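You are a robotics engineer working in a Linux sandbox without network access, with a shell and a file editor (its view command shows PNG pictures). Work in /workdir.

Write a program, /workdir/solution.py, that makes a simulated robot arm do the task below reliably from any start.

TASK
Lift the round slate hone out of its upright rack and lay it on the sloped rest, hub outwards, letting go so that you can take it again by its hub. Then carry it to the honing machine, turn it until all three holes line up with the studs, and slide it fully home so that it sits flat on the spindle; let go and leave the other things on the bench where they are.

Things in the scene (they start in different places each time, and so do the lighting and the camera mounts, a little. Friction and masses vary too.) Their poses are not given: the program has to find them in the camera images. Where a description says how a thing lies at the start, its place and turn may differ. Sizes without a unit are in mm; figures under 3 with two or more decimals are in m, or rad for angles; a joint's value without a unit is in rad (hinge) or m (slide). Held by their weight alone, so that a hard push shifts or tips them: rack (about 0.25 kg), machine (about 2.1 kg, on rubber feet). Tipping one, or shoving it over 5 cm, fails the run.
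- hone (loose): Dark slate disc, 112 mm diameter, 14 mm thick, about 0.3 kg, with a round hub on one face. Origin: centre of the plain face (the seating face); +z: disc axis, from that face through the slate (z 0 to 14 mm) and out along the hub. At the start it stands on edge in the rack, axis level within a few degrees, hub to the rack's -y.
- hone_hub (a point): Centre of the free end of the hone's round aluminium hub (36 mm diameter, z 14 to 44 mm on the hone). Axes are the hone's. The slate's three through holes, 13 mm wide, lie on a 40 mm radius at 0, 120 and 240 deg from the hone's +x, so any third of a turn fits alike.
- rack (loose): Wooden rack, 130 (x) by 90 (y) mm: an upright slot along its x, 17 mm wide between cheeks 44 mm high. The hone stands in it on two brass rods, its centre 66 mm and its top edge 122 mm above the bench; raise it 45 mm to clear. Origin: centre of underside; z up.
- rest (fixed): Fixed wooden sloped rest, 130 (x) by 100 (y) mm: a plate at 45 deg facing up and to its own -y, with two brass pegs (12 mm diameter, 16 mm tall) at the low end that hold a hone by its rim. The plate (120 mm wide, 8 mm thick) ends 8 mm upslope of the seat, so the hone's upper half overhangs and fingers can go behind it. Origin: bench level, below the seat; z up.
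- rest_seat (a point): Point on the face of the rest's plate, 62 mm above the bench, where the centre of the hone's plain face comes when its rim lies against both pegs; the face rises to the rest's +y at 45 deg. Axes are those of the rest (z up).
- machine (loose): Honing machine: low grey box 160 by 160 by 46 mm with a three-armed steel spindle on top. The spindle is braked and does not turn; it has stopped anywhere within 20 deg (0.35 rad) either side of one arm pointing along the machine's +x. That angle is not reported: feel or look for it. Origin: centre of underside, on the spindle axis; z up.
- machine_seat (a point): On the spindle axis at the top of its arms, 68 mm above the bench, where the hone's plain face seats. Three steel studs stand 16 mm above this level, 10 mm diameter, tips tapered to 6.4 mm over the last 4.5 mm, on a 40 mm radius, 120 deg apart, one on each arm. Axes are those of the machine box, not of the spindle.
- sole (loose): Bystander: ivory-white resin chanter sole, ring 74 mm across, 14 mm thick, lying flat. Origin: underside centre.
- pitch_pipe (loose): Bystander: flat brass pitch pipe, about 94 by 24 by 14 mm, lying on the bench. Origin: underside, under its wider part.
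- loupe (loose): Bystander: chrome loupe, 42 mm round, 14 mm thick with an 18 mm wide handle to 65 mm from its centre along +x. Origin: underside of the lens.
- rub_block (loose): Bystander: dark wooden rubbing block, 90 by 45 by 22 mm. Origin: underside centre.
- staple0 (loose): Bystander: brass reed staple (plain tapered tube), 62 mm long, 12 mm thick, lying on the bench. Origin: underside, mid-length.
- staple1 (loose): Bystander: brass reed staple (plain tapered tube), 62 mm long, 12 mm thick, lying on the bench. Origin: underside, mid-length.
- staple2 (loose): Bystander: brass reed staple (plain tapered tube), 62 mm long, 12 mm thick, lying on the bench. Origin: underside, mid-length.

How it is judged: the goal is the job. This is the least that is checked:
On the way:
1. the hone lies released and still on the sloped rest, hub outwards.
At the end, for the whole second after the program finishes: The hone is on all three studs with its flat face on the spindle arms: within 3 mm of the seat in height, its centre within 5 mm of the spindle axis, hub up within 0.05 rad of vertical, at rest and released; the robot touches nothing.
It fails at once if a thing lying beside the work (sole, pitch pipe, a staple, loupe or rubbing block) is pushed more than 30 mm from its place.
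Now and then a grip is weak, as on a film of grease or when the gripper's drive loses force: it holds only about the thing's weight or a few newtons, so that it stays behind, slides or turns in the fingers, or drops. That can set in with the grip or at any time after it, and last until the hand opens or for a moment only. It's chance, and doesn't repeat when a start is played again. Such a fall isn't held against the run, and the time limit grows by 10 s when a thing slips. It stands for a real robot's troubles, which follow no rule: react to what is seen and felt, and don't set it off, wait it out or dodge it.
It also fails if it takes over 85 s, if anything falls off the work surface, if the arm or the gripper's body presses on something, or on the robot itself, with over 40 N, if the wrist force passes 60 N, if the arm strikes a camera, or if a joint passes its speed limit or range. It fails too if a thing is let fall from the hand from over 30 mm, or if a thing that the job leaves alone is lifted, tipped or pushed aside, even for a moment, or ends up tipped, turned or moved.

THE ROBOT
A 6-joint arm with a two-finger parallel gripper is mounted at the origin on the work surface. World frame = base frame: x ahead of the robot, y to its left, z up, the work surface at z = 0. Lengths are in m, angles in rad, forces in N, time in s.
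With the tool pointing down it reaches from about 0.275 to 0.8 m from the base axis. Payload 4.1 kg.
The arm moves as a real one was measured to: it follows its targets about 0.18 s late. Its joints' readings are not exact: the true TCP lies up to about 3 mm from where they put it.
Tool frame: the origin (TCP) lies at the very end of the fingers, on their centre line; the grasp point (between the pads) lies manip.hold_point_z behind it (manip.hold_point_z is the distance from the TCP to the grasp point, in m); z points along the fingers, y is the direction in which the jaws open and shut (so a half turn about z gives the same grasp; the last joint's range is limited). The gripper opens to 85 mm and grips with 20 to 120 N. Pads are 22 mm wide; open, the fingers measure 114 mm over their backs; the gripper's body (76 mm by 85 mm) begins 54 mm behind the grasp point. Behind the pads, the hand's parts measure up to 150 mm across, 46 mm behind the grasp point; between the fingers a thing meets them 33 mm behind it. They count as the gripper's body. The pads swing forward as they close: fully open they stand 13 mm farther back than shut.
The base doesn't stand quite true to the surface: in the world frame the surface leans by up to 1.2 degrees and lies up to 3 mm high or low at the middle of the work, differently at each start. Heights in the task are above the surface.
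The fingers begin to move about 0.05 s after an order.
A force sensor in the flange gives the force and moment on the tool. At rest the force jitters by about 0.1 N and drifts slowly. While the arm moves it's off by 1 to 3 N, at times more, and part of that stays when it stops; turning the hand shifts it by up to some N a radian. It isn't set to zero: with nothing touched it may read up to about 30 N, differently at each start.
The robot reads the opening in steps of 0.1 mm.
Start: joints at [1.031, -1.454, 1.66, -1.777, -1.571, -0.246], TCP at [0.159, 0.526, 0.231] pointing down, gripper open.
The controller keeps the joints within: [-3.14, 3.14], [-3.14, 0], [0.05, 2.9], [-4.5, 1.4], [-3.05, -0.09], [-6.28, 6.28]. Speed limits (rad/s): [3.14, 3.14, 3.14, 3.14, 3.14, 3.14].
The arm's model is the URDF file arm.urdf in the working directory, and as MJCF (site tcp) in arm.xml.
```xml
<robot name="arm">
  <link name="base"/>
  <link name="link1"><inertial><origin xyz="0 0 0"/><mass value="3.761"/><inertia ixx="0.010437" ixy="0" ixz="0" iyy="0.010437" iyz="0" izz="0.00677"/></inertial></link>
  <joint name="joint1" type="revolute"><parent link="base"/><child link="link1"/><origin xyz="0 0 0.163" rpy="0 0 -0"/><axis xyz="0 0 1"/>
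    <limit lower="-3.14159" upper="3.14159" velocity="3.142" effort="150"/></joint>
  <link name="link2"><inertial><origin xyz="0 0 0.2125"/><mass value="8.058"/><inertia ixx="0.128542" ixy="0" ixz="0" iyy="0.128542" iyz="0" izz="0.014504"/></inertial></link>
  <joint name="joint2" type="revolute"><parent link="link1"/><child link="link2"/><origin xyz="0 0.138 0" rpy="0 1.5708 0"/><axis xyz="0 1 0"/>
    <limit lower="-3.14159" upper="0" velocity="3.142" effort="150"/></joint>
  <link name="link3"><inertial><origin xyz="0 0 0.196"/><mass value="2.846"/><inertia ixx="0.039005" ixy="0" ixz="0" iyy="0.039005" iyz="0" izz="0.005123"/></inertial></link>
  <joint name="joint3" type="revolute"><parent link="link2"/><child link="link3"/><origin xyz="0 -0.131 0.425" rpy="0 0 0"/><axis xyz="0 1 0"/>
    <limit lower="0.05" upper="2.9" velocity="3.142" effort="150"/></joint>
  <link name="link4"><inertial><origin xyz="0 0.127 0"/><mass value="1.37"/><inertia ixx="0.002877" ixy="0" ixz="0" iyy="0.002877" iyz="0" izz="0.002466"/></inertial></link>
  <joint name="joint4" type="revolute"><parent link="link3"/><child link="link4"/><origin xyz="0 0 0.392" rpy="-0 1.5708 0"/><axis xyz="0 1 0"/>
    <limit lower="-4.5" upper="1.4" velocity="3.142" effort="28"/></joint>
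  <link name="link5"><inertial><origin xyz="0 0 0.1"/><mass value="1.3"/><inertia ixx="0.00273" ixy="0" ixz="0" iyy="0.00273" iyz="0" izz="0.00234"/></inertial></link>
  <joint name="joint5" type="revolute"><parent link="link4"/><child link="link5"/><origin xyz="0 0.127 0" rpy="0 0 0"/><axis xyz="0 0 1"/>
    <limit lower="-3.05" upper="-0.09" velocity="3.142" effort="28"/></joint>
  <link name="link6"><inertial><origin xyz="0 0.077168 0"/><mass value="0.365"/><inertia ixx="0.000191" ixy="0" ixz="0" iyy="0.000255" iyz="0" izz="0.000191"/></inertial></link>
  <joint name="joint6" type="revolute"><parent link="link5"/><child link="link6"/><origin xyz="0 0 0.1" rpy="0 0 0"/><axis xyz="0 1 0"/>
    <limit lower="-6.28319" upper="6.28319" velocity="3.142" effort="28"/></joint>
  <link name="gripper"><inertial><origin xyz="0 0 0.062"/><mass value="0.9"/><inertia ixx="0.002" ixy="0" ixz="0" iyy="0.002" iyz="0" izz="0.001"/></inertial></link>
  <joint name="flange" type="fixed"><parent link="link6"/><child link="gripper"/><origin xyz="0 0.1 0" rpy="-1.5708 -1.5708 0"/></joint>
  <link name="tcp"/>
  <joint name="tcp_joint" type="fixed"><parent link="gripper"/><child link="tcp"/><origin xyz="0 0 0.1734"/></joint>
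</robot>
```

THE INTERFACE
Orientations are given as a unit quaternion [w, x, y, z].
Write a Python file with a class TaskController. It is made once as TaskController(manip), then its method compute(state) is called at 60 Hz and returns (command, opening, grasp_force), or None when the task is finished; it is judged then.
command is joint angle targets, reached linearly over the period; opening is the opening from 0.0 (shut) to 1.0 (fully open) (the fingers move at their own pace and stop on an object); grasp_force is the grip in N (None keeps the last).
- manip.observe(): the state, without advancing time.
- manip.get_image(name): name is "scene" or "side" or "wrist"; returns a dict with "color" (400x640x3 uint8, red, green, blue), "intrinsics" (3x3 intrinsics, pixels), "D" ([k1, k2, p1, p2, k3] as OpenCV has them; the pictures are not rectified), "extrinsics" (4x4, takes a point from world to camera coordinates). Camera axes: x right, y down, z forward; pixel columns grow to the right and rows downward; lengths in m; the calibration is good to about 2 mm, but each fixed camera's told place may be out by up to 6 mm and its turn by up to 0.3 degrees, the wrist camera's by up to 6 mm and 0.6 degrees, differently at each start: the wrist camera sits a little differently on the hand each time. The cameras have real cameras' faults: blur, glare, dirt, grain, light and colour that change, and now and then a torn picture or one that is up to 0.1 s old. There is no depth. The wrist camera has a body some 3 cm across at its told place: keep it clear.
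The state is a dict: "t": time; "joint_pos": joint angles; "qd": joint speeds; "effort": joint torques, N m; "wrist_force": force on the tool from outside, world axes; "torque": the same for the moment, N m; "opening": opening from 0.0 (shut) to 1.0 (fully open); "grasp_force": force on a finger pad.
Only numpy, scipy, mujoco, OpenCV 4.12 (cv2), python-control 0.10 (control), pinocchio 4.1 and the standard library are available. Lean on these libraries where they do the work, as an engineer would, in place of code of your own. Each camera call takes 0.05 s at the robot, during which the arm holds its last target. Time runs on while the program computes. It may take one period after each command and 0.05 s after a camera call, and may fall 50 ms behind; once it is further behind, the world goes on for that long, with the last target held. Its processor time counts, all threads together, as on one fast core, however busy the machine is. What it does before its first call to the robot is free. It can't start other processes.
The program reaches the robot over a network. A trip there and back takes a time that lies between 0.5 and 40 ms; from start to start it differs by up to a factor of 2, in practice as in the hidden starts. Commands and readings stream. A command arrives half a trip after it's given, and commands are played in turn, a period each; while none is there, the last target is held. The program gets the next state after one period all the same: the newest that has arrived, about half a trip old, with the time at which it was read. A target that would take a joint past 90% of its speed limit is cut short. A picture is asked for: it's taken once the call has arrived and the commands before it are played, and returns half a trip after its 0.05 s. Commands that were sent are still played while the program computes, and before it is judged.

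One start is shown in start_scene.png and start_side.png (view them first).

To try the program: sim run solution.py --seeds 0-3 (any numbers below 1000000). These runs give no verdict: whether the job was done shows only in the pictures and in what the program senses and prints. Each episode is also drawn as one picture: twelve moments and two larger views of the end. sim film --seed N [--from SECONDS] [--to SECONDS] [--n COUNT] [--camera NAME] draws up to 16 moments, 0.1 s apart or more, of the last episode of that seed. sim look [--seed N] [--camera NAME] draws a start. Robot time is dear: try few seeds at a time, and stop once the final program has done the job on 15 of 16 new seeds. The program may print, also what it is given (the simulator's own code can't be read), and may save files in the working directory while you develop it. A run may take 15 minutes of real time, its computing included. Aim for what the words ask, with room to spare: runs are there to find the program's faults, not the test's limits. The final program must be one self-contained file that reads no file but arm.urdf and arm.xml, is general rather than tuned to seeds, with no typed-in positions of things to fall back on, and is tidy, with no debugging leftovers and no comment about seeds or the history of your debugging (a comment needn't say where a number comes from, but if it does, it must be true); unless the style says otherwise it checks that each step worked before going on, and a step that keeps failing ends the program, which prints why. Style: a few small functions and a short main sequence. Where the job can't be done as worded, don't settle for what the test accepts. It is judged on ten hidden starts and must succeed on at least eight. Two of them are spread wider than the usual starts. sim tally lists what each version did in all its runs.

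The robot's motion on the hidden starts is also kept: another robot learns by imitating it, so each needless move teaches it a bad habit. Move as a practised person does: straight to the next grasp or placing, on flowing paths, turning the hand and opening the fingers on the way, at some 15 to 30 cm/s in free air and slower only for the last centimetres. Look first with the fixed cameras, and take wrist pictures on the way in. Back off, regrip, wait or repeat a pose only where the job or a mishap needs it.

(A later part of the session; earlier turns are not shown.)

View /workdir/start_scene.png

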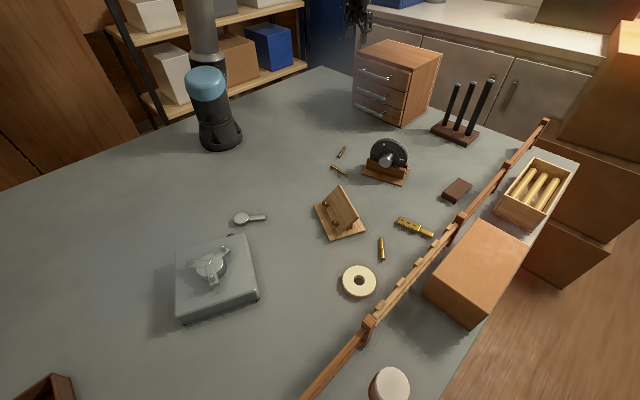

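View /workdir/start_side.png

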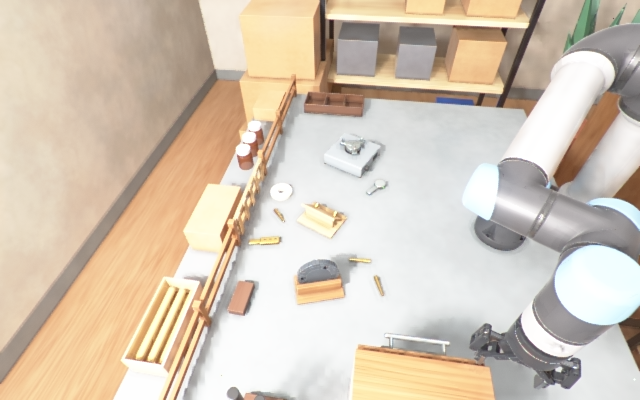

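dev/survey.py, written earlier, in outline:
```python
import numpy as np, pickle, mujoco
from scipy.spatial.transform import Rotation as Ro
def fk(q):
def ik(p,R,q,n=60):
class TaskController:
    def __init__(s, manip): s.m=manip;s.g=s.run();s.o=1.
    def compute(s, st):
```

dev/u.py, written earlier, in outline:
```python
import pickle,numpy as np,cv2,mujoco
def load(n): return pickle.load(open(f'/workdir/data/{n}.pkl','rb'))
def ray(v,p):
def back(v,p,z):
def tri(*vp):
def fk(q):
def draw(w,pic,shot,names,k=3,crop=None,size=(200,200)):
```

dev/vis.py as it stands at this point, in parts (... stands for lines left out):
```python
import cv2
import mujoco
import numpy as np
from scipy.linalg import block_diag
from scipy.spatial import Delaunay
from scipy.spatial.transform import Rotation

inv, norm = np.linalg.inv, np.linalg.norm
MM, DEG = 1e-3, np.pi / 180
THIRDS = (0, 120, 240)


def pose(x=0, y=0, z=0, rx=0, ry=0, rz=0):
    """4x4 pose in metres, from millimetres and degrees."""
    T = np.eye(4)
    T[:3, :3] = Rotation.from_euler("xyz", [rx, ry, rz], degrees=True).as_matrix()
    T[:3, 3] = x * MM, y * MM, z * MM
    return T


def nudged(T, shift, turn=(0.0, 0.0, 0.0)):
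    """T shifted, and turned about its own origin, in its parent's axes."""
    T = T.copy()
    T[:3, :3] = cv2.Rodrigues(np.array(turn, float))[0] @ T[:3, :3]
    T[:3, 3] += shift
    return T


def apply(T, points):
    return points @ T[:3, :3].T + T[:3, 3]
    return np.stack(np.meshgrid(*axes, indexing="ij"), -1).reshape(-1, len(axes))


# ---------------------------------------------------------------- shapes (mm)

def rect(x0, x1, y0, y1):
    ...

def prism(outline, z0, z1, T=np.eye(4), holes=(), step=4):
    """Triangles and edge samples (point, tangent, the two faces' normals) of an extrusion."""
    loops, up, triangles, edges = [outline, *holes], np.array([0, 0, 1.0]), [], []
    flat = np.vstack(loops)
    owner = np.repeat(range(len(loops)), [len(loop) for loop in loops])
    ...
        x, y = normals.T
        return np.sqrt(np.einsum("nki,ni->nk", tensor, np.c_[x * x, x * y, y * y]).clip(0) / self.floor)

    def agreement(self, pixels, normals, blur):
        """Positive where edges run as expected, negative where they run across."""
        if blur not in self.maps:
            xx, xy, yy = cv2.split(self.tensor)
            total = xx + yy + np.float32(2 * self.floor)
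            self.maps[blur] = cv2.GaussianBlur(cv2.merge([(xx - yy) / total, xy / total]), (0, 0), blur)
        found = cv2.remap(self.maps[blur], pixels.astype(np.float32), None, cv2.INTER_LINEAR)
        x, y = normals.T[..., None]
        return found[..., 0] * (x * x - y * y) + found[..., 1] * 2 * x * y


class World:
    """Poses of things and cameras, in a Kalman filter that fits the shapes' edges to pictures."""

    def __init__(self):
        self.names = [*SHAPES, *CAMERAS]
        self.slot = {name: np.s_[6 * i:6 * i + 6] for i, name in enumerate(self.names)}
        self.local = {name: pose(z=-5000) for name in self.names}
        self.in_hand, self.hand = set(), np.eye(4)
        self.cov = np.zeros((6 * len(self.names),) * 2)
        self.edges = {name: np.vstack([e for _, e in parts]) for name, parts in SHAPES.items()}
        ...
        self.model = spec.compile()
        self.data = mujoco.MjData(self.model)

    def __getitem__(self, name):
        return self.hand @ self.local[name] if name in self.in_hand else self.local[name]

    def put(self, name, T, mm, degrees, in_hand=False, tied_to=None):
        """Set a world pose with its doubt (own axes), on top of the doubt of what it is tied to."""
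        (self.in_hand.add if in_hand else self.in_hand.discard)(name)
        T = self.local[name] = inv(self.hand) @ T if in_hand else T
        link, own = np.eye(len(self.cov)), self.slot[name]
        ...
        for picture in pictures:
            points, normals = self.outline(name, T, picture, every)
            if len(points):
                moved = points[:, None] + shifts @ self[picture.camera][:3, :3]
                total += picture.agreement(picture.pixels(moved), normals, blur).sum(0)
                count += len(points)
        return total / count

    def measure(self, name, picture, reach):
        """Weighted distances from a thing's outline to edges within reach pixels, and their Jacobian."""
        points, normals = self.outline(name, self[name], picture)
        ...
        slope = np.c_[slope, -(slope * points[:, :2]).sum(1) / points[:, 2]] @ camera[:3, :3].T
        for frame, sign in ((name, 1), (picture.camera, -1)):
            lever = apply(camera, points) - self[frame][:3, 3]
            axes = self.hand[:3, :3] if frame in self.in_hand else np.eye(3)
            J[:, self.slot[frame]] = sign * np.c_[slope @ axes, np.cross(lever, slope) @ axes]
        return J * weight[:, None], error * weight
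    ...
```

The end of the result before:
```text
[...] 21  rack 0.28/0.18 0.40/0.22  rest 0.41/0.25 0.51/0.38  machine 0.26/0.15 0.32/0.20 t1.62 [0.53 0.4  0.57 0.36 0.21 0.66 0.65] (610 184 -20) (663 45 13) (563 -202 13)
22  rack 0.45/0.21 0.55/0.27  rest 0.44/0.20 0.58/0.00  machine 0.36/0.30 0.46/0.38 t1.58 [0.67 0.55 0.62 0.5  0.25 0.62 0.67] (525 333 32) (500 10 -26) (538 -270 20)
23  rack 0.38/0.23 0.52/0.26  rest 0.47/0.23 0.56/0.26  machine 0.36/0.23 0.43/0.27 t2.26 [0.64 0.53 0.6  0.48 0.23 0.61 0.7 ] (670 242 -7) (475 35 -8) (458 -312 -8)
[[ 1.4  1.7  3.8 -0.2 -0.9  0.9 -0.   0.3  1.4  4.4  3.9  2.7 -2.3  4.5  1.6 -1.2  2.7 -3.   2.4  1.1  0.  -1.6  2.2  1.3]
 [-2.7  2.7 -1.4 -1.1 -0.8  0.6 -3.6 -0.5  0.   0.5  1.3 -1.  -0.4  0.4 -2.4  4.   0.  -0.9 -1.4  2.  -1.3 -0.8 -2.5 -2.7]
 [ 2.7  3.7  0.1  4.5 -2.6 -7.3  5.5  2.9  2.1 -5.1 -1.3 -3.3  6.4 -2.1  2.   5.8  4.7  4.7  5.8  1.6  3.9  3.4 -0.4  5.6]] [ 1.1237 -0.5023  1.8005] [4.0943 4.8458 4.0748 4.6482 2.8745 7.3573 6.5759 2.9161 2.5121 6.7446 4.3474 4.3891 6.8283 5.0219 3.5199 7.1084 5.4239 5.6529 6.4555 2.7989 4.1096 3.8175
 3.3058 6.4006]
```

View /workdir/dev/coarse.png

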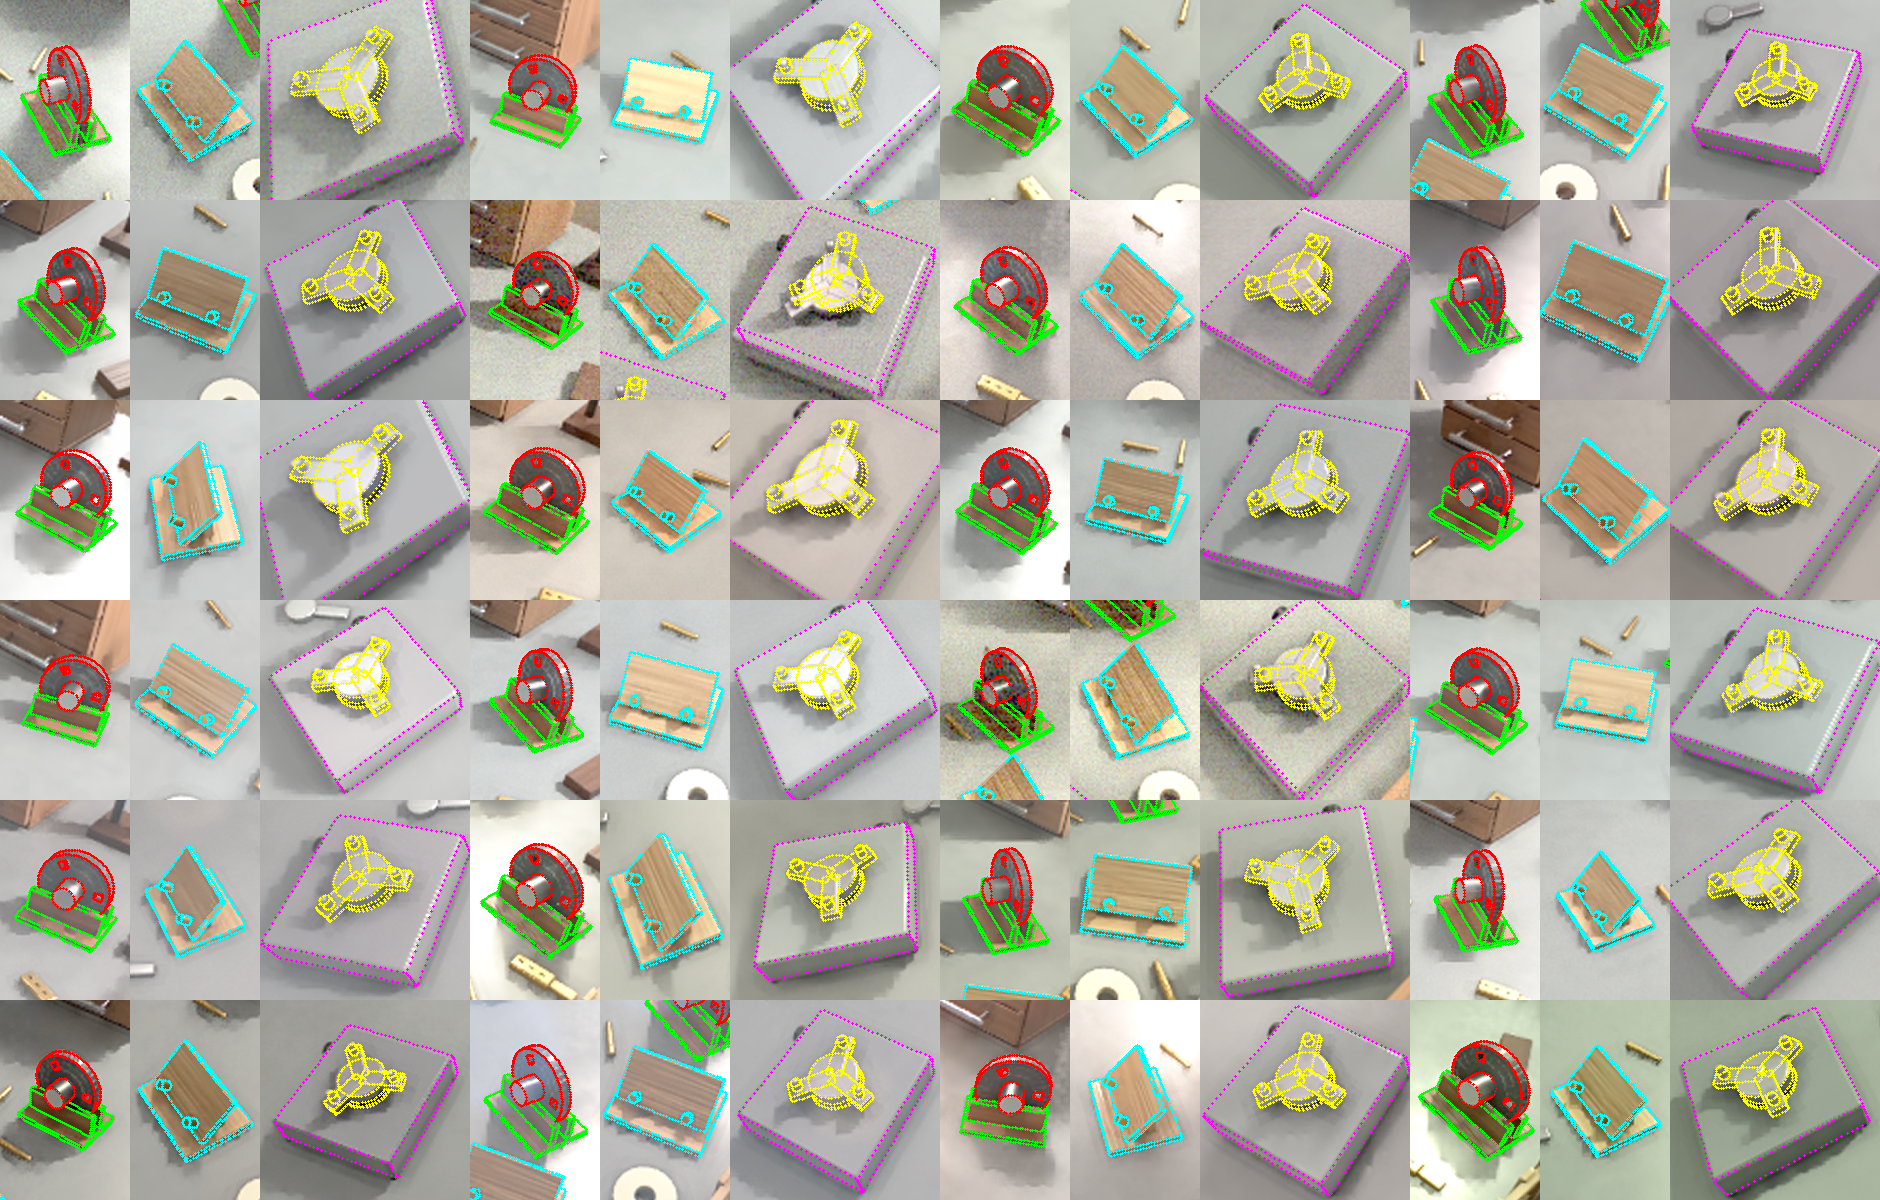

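```bash
cd /workdir; python - <<'E'
t=open('dev/vis.py').read()
a=t.index('DIM=dict');b=t.index('LINKAGE =')
t=t[:a]+'''HOLES = [np.r_[arc(33.5, [a - 9, a + 9]), arc(46.8, [a + 9, a - 9])] for a in THIRDS]
PAD = [prism(rect(-11.2, 11.2, 0, 6.5), -37, 0, step=1.5)]
SHAPES = {
    "rack": [prism(rect(-65, 65, -45, 45), 0, 7)]
    + [prism(rect(-60, 60, 8.5, 18.5), 7, 44, pose(rz=a)) for a in (0, 180)],
    "hone": [prism(arc(56, range(0, 360, 5)), 0, 14, holes=HOLES, step=2.5), prism(arc(18), 14, 44)],
    "rest": [prism(rect(-65, 65, -67.3, 32.5), 0, 9.5), prism(rect(-60, 60, -61.3, 8), -8, 0, ON_REST)]
    + [prism(arc(6, range(0, 360, 30)) + (x, -51), 0, 16, ON_REST) for x in (-35, 35)],
    "machine": [prism(rect(-79.3, 79.3, -79.3, 79.3), 5, 44, step=6)],
    "spindle": [prism(arc(28), 54, 67.8)]
    + [prism(rect(0, 50, -9, 9), 58, 68, pose(rz=a), step=3) for a in THIRDS]
    + [prism(arc(5, range(0, 360, 30)) + (40, 0), 68, 80, pose(rz=a)) for a in THIRDS],
    "left": PAD,
    "right": PAD,
}
'''+t[b:]
t='''"""Move the slate hone from its rack to the sloped rest, regrip it by the hub and seat it on the spindle.

Things are found by fitting the edges of simple solid models to the pictures: first in the fixed
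cameras, then in the wrist camera on each approach. The force sensor guards every contact.
"""
'''+t.replace('from scipy.linalg','from scipy.interpolate import BSpline\nfrom scipy.linalg')
t=t.replace('''THIRDS = (0, 120, 240)
''','''THIRDS = (0, 120, 240)
UP = np.array([0.0, 0.0, 1.0])
DT = 1 / 60
SPEED, CREEP, ACCELERATION = 0.28, 0.014, 0.7  # m/s, m/s, m/s^2
GRIP = 60  # N
SEEN = 0.2  # least edge agreement that counts as seeing a thing
MISHAPS = 4  # put right before giving up


class Mishap(Exception):
    """A step went wrong and may be tried again."""


class GiveUp(Exception):
    """The job cannot go on."""


# ---------------------------------------------------------------- geometry
''').replace('geometry\n\n\n','geometry\n\n')
t=t.replace('''loops, up, triangles, edges = [outline, *holes], np.array([0, 0, 1.0]), [], []''','loops, triangles, edges = [outline, *holes], [], []').replace(', up)',', UP)').replace('-up)','-UP)')
t=t.replace('''# ---------------------------------------------------------------- shapes''','''def box_of_shifts(half_sizes, step):
    """Shifts in metres that fill a box given in millimetres."""
    return grid(*(np.arange(-(h // step), h // step + 1) * step * MM for h in half_sizes))


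def turn_between(A, B):
    return Rotation.from_matrix(B[:3, :3] @ A[:3, :3].T).as_rotvec()


def spun(T, angles=range(360)):
    return [nudged(T, 0, T[:3, 2] * a * DEG) for a in angles]


def least_turn(poses, reference):
    return max(poses, key=lambda T: (T[:3, :3] * reference[:3, :3]).sum())


def lies_at(T, place, mm, degrees):
    """Whether a disc at T is at the given place, whatever its turn about its axis."""
    return norm(T[:3, 3] - place[:3, 3]) < mm * MM and T[:3, 2] @ place[:3, 2] > np.cos(degrees * DEG)


# ---------------------------------------------------------------- shapes''')
t=t.replace('def agreement(self, pixels, normals, blur):','def agreement(self, points, normals, shifts, blur):').replace('''"""Positive where edges run as expected, negative where they run across."""''','''"""For each shift, the points on edges that run as expected less those on edges across."""''')
a=t.index('        found = cv2.remap(self.maps');b=t.index('\n\nclass World')
t=t[:a]+'''        u, v, w = np.float32(self.K @ points.T)[:, :, None] + np.float32(self.K @ shifts.T)[:, None]
        found = cv2.remap(self.maps[blur], u / w, v / w, cv2.INTER_LINEAR)
        x, y = np.float32(normals.T)
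        return (x * x - y * y) @ found[..., 0].copy() + 2 * x * y @ found[..., 1].copy()
'''+t[b:]
t=t.replace('''                moved = points[:, None] + shifts @ self[picture.camera][:3, :3]
                total += picture.agreement(picture.pixels(moved), normals, blur).sum(0)
''','''                total += picture.agreement(points, normals, shifts @ self[picture.camera][:3, :3], blur)
''')
t=t.replace('''    def measure(''','''    def ranked(self, name, poses, pictures, shifts, blur=0.7, every=1):
        """The candidate poses, each at its best shift, best first."""
        scores = np.array([self.scores(name, T, pictures, shifts, blur, every) for T in poses])
        return [nudged(poses[i], shifts[scores[i].argmax()]) for i in np.argsort(-scores.max(1))]

    def sees(self, name, pictures):
        return self.scores(name, self[name], pictures)[0] > SEEN

    def measure(''')
t=t[:t.index('    def fit(')]+'''    def fit(self, names, pictures, reaches=(4, 4, 3, 3, 2.5, 2.5)):
        """Iterated Kalman update, started from each thing's best match nearby."""
        start, change = dict(self.local), np.zeros(len(self.cov))
        shifts = box_of_shifts((7.5, 7.5, 6), 1.5)
        for name in names:
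            scores = self.scores(name, self[name], pictures, shifts, every=2) - 8 * norm(shifts, axis=1)
            change[self.slot[name]][:3] = shifts[scores.argmax()] @ self.parent(name)[:3, :3]
        for reach in (*reaches, None):
            self.local = {n: nudged(start[n], *change[self.slot[n]].reshape(2, 3)) for n in self.names}
            if reach:
                J, error = map(np.concatenate, zip(*(self.measure(n, p, reach) for n in names for p in pictures)))
                cov = np.linalg.solve(np.eye(len(change)) + self.cov @ (J.T @ J), self.cov)
                change = cov @ (J.T @ (error + J @ change))
        self.cov = (cov + cov.T) / 2
'''
t=t.replace('''    def __getitem__(self, name):
        return self.hand @ self.local[name] if name in self.in_hand else self.local[name]
''','''    def parent(self, name):
        return self.hand if name in self.in_hand else np.eye(4)

    def __getitem__(self, name):
        return self.parent(name) @ self.local[name]
''').replace('axes = self.hand[:3, :3] if frame in self.in_hand else np.eye(3)','axes = self.parent(frame)[:3, :3]')
t+='''

# ---------------------------------------------------------------- moving

def flowing(poses, creep=0.0):
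    """Hand poses, one per period, on a spline that rounds the inner poses; the last stretch is slow."""
    per_radian, degree = 0.17, min(2, len(poses) - 1)
    control = [np.r_[T[:3, 3], per_radian * turn_between(poses[0], T)] for T in poses]
    knots = np.r_[[0] * degree, np.linspace(0, 1, len(poses) - degree + 1), [1] * degree]
    points = BSpline(knots, control, degree)(np.linspace(0, 1, 600))
    steps = np.diff(points, axis=0)
    lengths = norm(steps, axis=1) + 1e-9
    gone = np.cumsum(lengths) - lengths / 2
    left = lengths.sum() - gone
    radius = lengths / (norm(np.gradient(unit(steps), axis=0), axis=1) + 1e-9)
    room = np.min([2 * gone, 1.5 * left, radius + MM, CREEP ** 2 / ACCELERATION + (left - creep).clip(0)], 0)
    times = np.r_[0, np.cumsum(lengths / np.sqrt(ACCELERATION * room).clip(0, SPEED))]
    for x in np.transpose([np.interp(np.arange(DT, times[-1] + DT, DT), times, p) for p in points.T]):
        yield nudged(poses[0], x[:3] - poses[0][:3, 3], x[3:] / per_radian)


class Robot:
    """The arm, hand and cameras. Its actions are generators that yield once per control period."""

    def __init__(self, manip, world):
        self.model = mujoco.MjModel.from_xml_path("arm.xml")
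        self.data = mujoco.MjData(self.model)
        self.manip, self.world, self.state = manip, world, manip.observe()
        self.joints = np.array(self.state["joint_pos"])
        self.target, self.gap_order, self.held_width = self.tcp(), 85, 0

    def tcp(self, joints=None):
        self.data.qpos[:] = self.state["joint_pos"] if joints is None else joints
        mujoco.mj_fwdPosition(self.model, self.data)
        return np.r_[np.c_[self.data.site_xmat[0].reshape(3, 3), self.data.site_xpos[0]], [[0, 0, 0, 1]]]

    def gap(self):
        return 85 * self.state["opening"]

    def force(self):
        return np.array(self.state["wrist_force"])

    def step(self, T):
        """Aim the hand at T for one period."""
        J = np.zeros((6, 6))
        for _ in range(3):
            at = self.tcp(self.joints)
            mujoco.mj_jacSite(self.model, self.data, J[:3], J[3:], 0)
            error = np.r_[T[:3, 3] - at[:3, 3], turn_between(at, T)]
            self.joints = self.joints + np.linalg.solve(J.T @ J + 1e-4 * np.eye(6), J.T @ error)
        self.target = T
        yield
        if self.gap() < self.held_width - 5:
            raise Mishap("the hone slipped out of the fingers")

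    def move(self, *poses, creep=0.0, limit=20):
        """Flow through the poses; a push of more than limit newtons is a mishap."""
        free = self.force()
        for T in flowing([self.target, *poses], creep):
            yield from self.step(T)
            if norm(self.force() - free) > limit:
                yield from self.step(nudged(self.tcp(), 2 * MM * unit(self.force() - free)))
                raise Mishap("the hand met something on its way")

    def lower(self, *poses, depth, push):
        """Flow through the poses and creep on down, yielding sideways, until pushed back or depth is used up."""
        free, give = self.force(), np.zeros(3)
        for T in flowing([self.target, *poses, nudged(poses[-1], -depth * UP)], depth):
            yield from self.step(nudged(T, give))
            force = self.force() - free
            near = norm(self.tcp()[:3, 3] - poses[-1][:3, 3] + depth * UP) < depth + MM
            if force[2] > (push if near else 15) or norm(force) > 25:
                yield from self.step(self.tcp())
                return True
            if not near:
                free += 0.2 * force
            elif norm(force[:2]) > 2.5:
                give[:2] += DT * MM * unit(force[:2]) * min(norm(force[:2]) - 2.5, 5)
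        return False

    def fingers(self, gap):
        """Open or close to gap millimetres, or onto a thing, centring the hand on it if one pad pushes."""
        self.gap_order, self.held_width = gap, 0
        free, gaps = self.force(), []
        while len(gaps) < 10 or (np.ptp(gaps[-6:]) > 0.25 and abs(gaps[-1] - gap) > 3 and len(gaps) < 120):
            across = self.target[:3, 1]
            push = (self.force() - free) @ across * (gap == 0)
            yield from self.step(nudged(self.target, across * np.sign(push) * (abs(push) > 8) * 5 * MM * DT))
            gaps.append(self.gap())
        self.world.set_hand(self.tcp(), self.gap())

    def look(self, *cameras):
        """Pictures, taken once the arm has caught up with its target."""
        for _ in range(40):
            if abs(self.state["qd"]).max() < 0.01 and abs(self.state["joint_pos"] - self.joints).max() < 0.002:
                break
            yield from self.step(self.target)
        shots = {camera: self.manip.get_image(camera) for camera in cameras}
        self.state = self.manip.observe()
        self.world.set_hand(self.tcp(), self.gap())
        for camera in set(cameras) - self.world.known:
            wrist = camera == "wrist"
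            self.world.put(camera, inv(shots[camera]["extrinsics"]), 3, 0.3 if wrist else 0.2, in_hand=wrist)
        return [Picture(*shot) for shot in shots.items()]


# ---------------------------------------------------------------- the job

BY_RIM = pose(0, 26, 7) @ pose(rx=90)  # the hand's pose on the hone
BY_HUB = pose(0, 0, 17.5, rx=180)


def search_bench(world, name, pictures, poses, strips, apart_from=()):
    """Best pose of a thing among the given ones, shifted all over strips of the bench (their y, mm)."""
    tiles = [pose(x, y) @ T for x, y in grid([400, 620], strips) for T in poses]
    rough = world.ranked(name, tiles, pictures, box_of_shifts((112, 112, 0), 7), blur=1.5, every=5)
    rough = [T for T in rough if all(norm(T[:3, 3] - world[n][:3, 3]) > 0.09 for n in apart_from)]
    near = [nudged(T, 0, UP * a * DEG) for T in rough[:5] for a in (-4, 0, 4)]
    return world.ranked(name, near, pictures, box_of_shifts((8, 8, 4), 2), blur=1.0, every=2)[0]


def survey(robot, world):
    """Find everything with the fixed cameras, and the wrist camera's place from the finger pads."""
    *fixed, wrist = yield from robot.look(*CAMERAS)
    world.fit(FINGERS, [wrist])
    found = []
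    for name, strips, yaw in (("rack", (150, 370), 66), ("rest", (-100, 120), 66), ("machine", (-380, -160), 42)):
        poses = spun(np.eye(4), range(-yaw, yaw + 1, 12))
        world.put(name, search_bench(world, name, fixed, poses, strips, found), 5, (0.7, 0.7, 4))
        found.append(name)
    world.put("hone", world["rack"] @ IN_RACK, 1, (2, 1, 30), tied_to="rack")
    world.fit([*found, "hone"], fixed)
    for name in (*found, "hone"):
        if not world.sees(name, fixed):
            raise GiveUp(f"the {name} is not to be seen")


def close_on(robot, world, grasp, width):
    """Slide onto the hone and grip it where it is width millimetres thick."""
    yield from robot.move(grasp)
    yield from robot.fingers(0)
    if abs(robot.gap() - width) > 4:
        raise Mishap(f"the fingers closed to {robot.gap():.0f} mm, not {width} mm")
    robot.held_width = width


def take_by_rim(robot, world):
    """Pinch the top of the hone standing in the rack; returns the pose at which it is lifted clear."""
    def grasp():
        upright = least_turn(spun(world["hone"]), world["rack"] @ IN_RACK)
        return least_turn(spun(upright @ BY_RIM, (0, 180)), robot.target)

    hover = nudged(grasp(), 0.055 * UP)
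    midway = nudged(robot.target, 0.7 * (hover - robot.target)[:3, 3], 0.7 * turn_between(robot.target, hover))
    midway[2, 3] = max(robot.target[2, 3], hover[2, 3]) + 0.15 * norm((hover - robot.target)[:2, 3])
    robot.gap_order = 40
    yield from robot.move(midway, hover)
    pictures = yield from robot.look("wrist")
    world.fit(["rack", "hone", *FINGERS], pictures)
    if not world.sees("hone", pictures):
        raise Mishap("the hone is not to be seen in the rack")
    yield from close_on(robot, world, grasp(), 14)
    held = least_turn([T @ inv(BY_RIM) for T in spun(world.hand, (0, 180))], world["rack"] @ IN_RACK)
    world.put("hone", held, 1, 1, in_hand=True)
    return nudged(robot.target, 0.115 * UP)


def look_at_hub(robot, world, *via):
    """Bring the open hand in front of the hub and measure the hone, holes included."""
    robot.gap_order = 62
    yield from robot.move(*via, least_turn(spun(world["hone"] @ pose(z=55) @ BY_HUB), (robot.target, *via)[-1]))
    pictures = yield from robot.look("wrist")
    world.fit(["hone", "rest"], pictures)
    turned = world.ranked("hone", spun(world["hone"], range(0, 120, 4)), pictures, np.zeros((1, 3)), blur=1.0)[0]
    world.put("hone", turned, 1, (0.5, 0.5, 3))
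    world.fit(["hone"], pictures, (3, 2.5, 2.5))
    if not world.sees("hone", pictures):
        raise Mishap("the hone is not where it was expected")


def take_by_hub(robot, world):
    """Grip the hub, a little high so as not to press it on the pegs; returns the pose lifted clear."""
    grasp = least_turn(spun(world["hone"] @ BY_HUB), robot.target)
    yield from close_on(robot, world, nudged(grasp, 1.5 * MM * (UP - grasp[:3, 2] * grasp[2, 2])), 36)
    held = least_turn(spun(world.hand @ inv(BY_HUB)), world["hone"])
    world.put("hone", held, 1, 1, in_hand=True)
    return nudged(robot.target, (0.16 - robot.target[2, 3]) * UP)


def find_in_hand(robot, world, pictures):
    """Match the hone again, in case it slid or turned between the pads."""
    by_hub = robot.held_width > 20
    slides = box_of_shifts((10, 0, 20) if by_hub else (36, 0, 24), 2) @ world.hand[:3, :3].T
    swings = [nudged(world["hone"], 0, world.hand[:3, 1] * a * DEG) for a in (range(-20, 21, 5) if by_hub else [0])]
    held = world.ranked("hone", swings, pictures, slides, blur=1.0, every=2)[0]
    world.put("hone", held, 3 if by_hub else (3, 3, 0.5), 3 if by_hub else (0.7, 0.7, 30), in_hand=True)


def hand_for(world, place):
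    """The hand's pose that brings the held hone to the given place."""
    return place @ inv(world.local["hone"])


def lay_on_rest(robot, world, lifted):
    """Carry the hone to the rest, let go, come round to its hub and check how it lies."""
    def above(mm):
        seat = world["rest"] @ ON_REST
        wanted = seat @ BY_RIM if by_rim else lifted
        hands = [hand_for(world, T) for T in spun(seat)]
        hand = max(hands, key=lambda T: T[:3, 2] @ wanted[:3, 2]) if by_rim else least_turn(hands, wanted)
        return nudged(hand, mm * MM * UP)

    by_rim = robot.held_width < 20
    yield from robot.move(lifted, above(95), above(35))
    pictures = yield from robot.look("scene", "wrist")
    find_in_hand(robot, world, pictures)
    world.fit(["hone", "rest"], pictures)
    if not (yield from robot.lower(above(5), depth=15 * MM, push=4)):
        raise Mishap("the rest was not felt")
    yield from robot.fingers(34 if by_rim else 62)
    seat = world["rest"] @ ON_REST
    world.put("hone", seat, (2, 2, 0.5), (0.5, 0.5, 30), tied_to="rest")
    clear = nudged(robot.target, 0.06 * seat[:3, 1])
    around = nudged(clear, 0.075 * seat[:3, 2], seat[:3, 0] * 45 * DEG)
    yield from look_at_hub(robot, world, *([clear, around] if by_rim else []))
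    if not lies_at(world["hone"], world["rest"] @ ON_REST, 6, 6):
        raise Mishap("the hone does not lie properly on the rest")


def seat_on_spindle(robot, world, lifted):
    """Carry the hone to the machine, line its holes up with the studs, slide it home and let go."""
    def above(mm):
        hands = [hand_for(world, T) for T in spun(world["spindle"] @ ON_SPINDLE @ pose(z=mm), THIRDS)]
        return least_turn(hands, robot.target)

    # On the way in the wrist camera sees the spindle past the hone's rim.
    x, y = (world["machine"] - lifted)[:2, 3]
    heading = nudged(pose(rz=np.arctan2(y, x) / DEG), world["machine"][:3, 3])
    yield from robot.move(lifted, least_turn(spun(heading @ pose(-120, 0, 140, rx=180), range(-85, -61)), lifted))
    pictures = yield from robot.look("scene", "wrist")
    find_in_hand(robot, world, pictures[1:])
    turns = spun(world["machine"], range(0, 120, 4))
    turned = world.ranked("spindle", turns, pictures[1:], box_of_shifts((8, 8, 0), 2), blur=1.0, every=3)[0]
    turned[:3, 3] = world["machine"][:3, 3]
    world.put("spindle", turned, 0.7, (0.1, 0.1, 4), tied_to="machine")
    world.fit(["hone", "machine", "spindle"], pictures[1:])
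    felt = yield from robot.lower(above(50), above(19), depth=24 * MM, push=8)
    height = (robot.tcp() - above(0))[2, 3] / MM
    if not felt or height > 4:
        raise Mishap(f"the hone stopped {height:.0f} mm from its seat")
    yield from robot.fingers(62)
    world.put("hone", world["hone"], 2, 2)
    yield from robot.move(nudged(robot.target, 0.06 * UP))
    pictures = yield from robot.look("wrist")
    world.fit(["hone", "machine"], pictures)
    if not (world.sees("hone", pictures) and lies_at(world["hone"], world["spindle"] @ ON_SPINDLE, 5, 2.8)):
        raise Mishap("the hone does not sit flat on the spindle")


def job(robot, world):
    yield from survey(robot, world)
    yield from lay_on_rest(robot, world, (yield from take_by_rim(robot, world)))
    yield from seat_on_spindle(robot, world, (yield from take_by_hub(robot, world)))
    print("Done: the hone sits on the spindle.")


class TaskController:
    def __init__(self, manip):
        cv2.setNumThreads(1)
        world = World()
        self.robot = Robot(manip, world)
        self.job = job(self.robot, world)

    def compute(self, state):
        self.robot.state = state
        try:
            next(self.job)
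        except StopIteration:
            return None
        except (GiveUp, Mishap) as why:
            print(f"Giving up: {why}.")
            return None
        return self.robot.joints, self.robot.gap_order / 85, GRIP
'''
t=t.replace('self.in_hand, self.hand = set(), np.eye(4)','self.known, self.in_hand, self.hand = set(), set(), np.eye(4)').replace('        (self.in_hand.add if','        self.known.add(name)\n        (self.in_hand.add if')
open('solution.py','w').write(t)
E
cat > dev/tail.py <<'E'

import pickle as _p, copy as _c
_L={'ticks':[],'fits':[]}
_pi=Picture.__init__
def _pinit(s,c,shot): _pi(s,c,shot); s.shot=shot; _L.setdefault('key',"%08x"%(abs(hash(tuple(shot['extrinsics'].ravel())))%2**32))
Picture.__init__=_pinit
_fit=World.fit
def _f(w,names,pics,*a,**k):
    pre=(dict(w.local),w.cov.copy());b={n:w[n] for n in names}
    _fit(w,names,pics,*a,**k)
    _L['fits'].append(dict(t=_R.state['t'],names=list(names),shots=[(p.camera,p.shot) for p in pics],pre=pre,local=dict(w.local),in_hand=set(w.in_hand),hand=w.hand))
    print('%.2f fit'%_R.state['t'],*['%s%s'%(n,np.round((w[n]-b[n])[:3,3]*1e3,1).tolist()) for n in names if n not in FINGERS],'cam',np.round(w.local['wrist'][:3,3]*1e3-[74.7,10.8,-143.4],1).tolist(),_L['key'] if len(_L['fits'])==1 else '')
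World.fit=_f
_lo=Robot.lower
def _l(r,*p,**k):
    x=yield from _lo(r,*p,**k)
    print('%.2f lower'%r.state['t'],x,np.round((r.tcp()-p[-1])[:3,3]*1e3,1));return x
Robot.lower=_l
_TC=TaskController
class TaskController(_TC):
    def __init__(s,m):
        global _R
        super().__init__(m);_R=s.robot
    def compute(s,st):
        r=None
        try:
            r=super().compute(st)
            _L['ticks'].append(np.r_[st['t'],st['joint_pos'],_R.joints,st['wrist_force'],st['torque'],85*st['opening'],st['grasp_force'],_R.held_width])
        finally:
            if r is None: _p.dump(_L,open('/workdir/data/run_%s.pkl'%_L['key'],'wb'))
        return r
E
cat > dev/go.sh <<'E'
cd /workdir; cat solution.py dev/tail.py $2 > dev/dbg.py; sim run dev/dbg.py --seeds $1 | tee dev/last.log; cat dev/last.log >> dev/all.log
python - <<'P'
import re,os
for s,k in re.findall(r'seed (\d+): .*?\] ([0-9a-f]{8})',open('dev/last.log').read(),re.S):
    if os.path.exists(f'data/run_{k}.pkl'): os.rename(f'data/run_{k}.pkl',f'data/r{s}.pkl')
P
E
cat > dev/show.py <<'E'
import sys;sys.path[:0]=['/workdir','/workdir/dev']
from u import *
from solution import *
import matplotlib;matplotlib.use('Agg');import matplotlib.pyplot as plt
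seeds=sys.argv[1:];fig,ax=plt.subplots(3,len(seeds),figsize=(18,10),squeeze=False);ims=[]
for j,s in enumerate(seeds):
    L=load('r'+s);a=np.array(L['ticks']);t=a[:,0];p=np.array([fk(q)[:3,3] for q in a[:,1:7]])
    ax[0,j].plot(t,a[:,13:16]-a[0,13:16]);ax[1,j].plot(t,a[:,19:21]);ax[2,j].plot(t,p[:,2],t[3:],norm(p[3:]-p[:-3],axis=1)/(t[3:]-t[:-3]+1e-9));ax[0,j].set_title(s)
    w=World()
    for i,f in enumerate(L['fits']):
        w.local,w.in_hand,w.hand=f['local'],f['in_hand'],f['hand'];c,shot=f['shots'][-1];pic=Picture(c,shot)
        print(s,'%.1f'%f['t'],{n:round(float(w.scores(n,w[n],[pic])[0]),2) for n in f['names']})
        if i>1 and (i+1==len(L['fits']) or L['fits'][i+1]['t']!=f['t']): ims.append(draw(w,pic,shot,f['names'],k=1.4,crop=f['names'],size=(450,340)))
plt.tight_layout();plt.savefig('/workdir/dev/plot.png',dpi=90);sheet('/workdir/dev/fits.png',ims,3)
E
sh dev/go.sh 2; python dev/show.py 2
```

```text
seed 2: ran (18.97 s, 0.63 s of it while the program computed)
  peaks (forces smoothed over 0.04 s; joint_speed as a share of its limit): {'wrist_N': 15.67, 'joint_speed': 0.47}
  printed:
    0.23 fit cam [4.2, -1.7, 0.2] 7a176bea
    0.23 fit rack[-0.9, 1.6, -3.1] rest[1.2, -0.4, -0.2] machine[-0.8, -2.4, -4.6] hone[-1.3, 0.3, -2.2] cam [4.2, -1.7, 0.2] 
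    3.72 fit rack[-0.6, -4.5, 1.4] hone[-0.6, -5.0, 1.8] cam [4.3, -1.9, 0.3] 
    7.03 fit hone[-0.3, -0.4, -0.7] rest[-1.2, 0.0, -0.5] cam [3.9, -1.5, 0.1] 
    8.03 lower True [-0.1  0.1 -3.8]
    10.57 fit hone[1.7, 0.5, 2.6] rest[1.8, 0.3, 1.8] cam [3.8, -1.6, -0.3] 
    10.57 fit hone[0.0, -0.2, 0.2] cam [3.8, -1.6, -0.2] 
    13.63 fit hone[0.2, -0.3, -1.2] machine[-2.5, 1.8, -4.5] spindle[-2.7, 1.0, -4.3] cam [3.7, -1.9, -0.4] 
    16.27 lower True [  0.1   0.  -16.1]
    17.65 fit hone[-0.5, -0.4, -2.5] machine[0.2, 0.2, -0.5] cam [3.7, -1.8, -0.5] 
    Done: the hone sits on the spindle.
seed 2 drawn, picture: /workdir/pics/film_27_2.png
1 run
2 0.2 {'left': 0.57, 'right': 0.58}
2 0.2 {'rack': 0.69, 'rest': 0.53, 'machine': 0.55, 'hone': 0.42}
2 3.7 {'rack': 0.59, 'hone': 0.71, 'left': 0.41, 'right': 0.54}
2 7.0 {'hone': 0.52, 'rest': 0.69}
2 10.6 {'hone': 0.57, 'rest': 0.77}
2 10.6 {'hone': 0.57}
2 13.6 {'hone': 0.57, 'machine': 0.49, 'spindle': 0.49}
2 17.6 {'hone': 0.58, 'machine': 0.51}
```

View /workdir/dev/fits.png

View /workdir/dev/plot.png

View /workdir/pics/film_27_2.png

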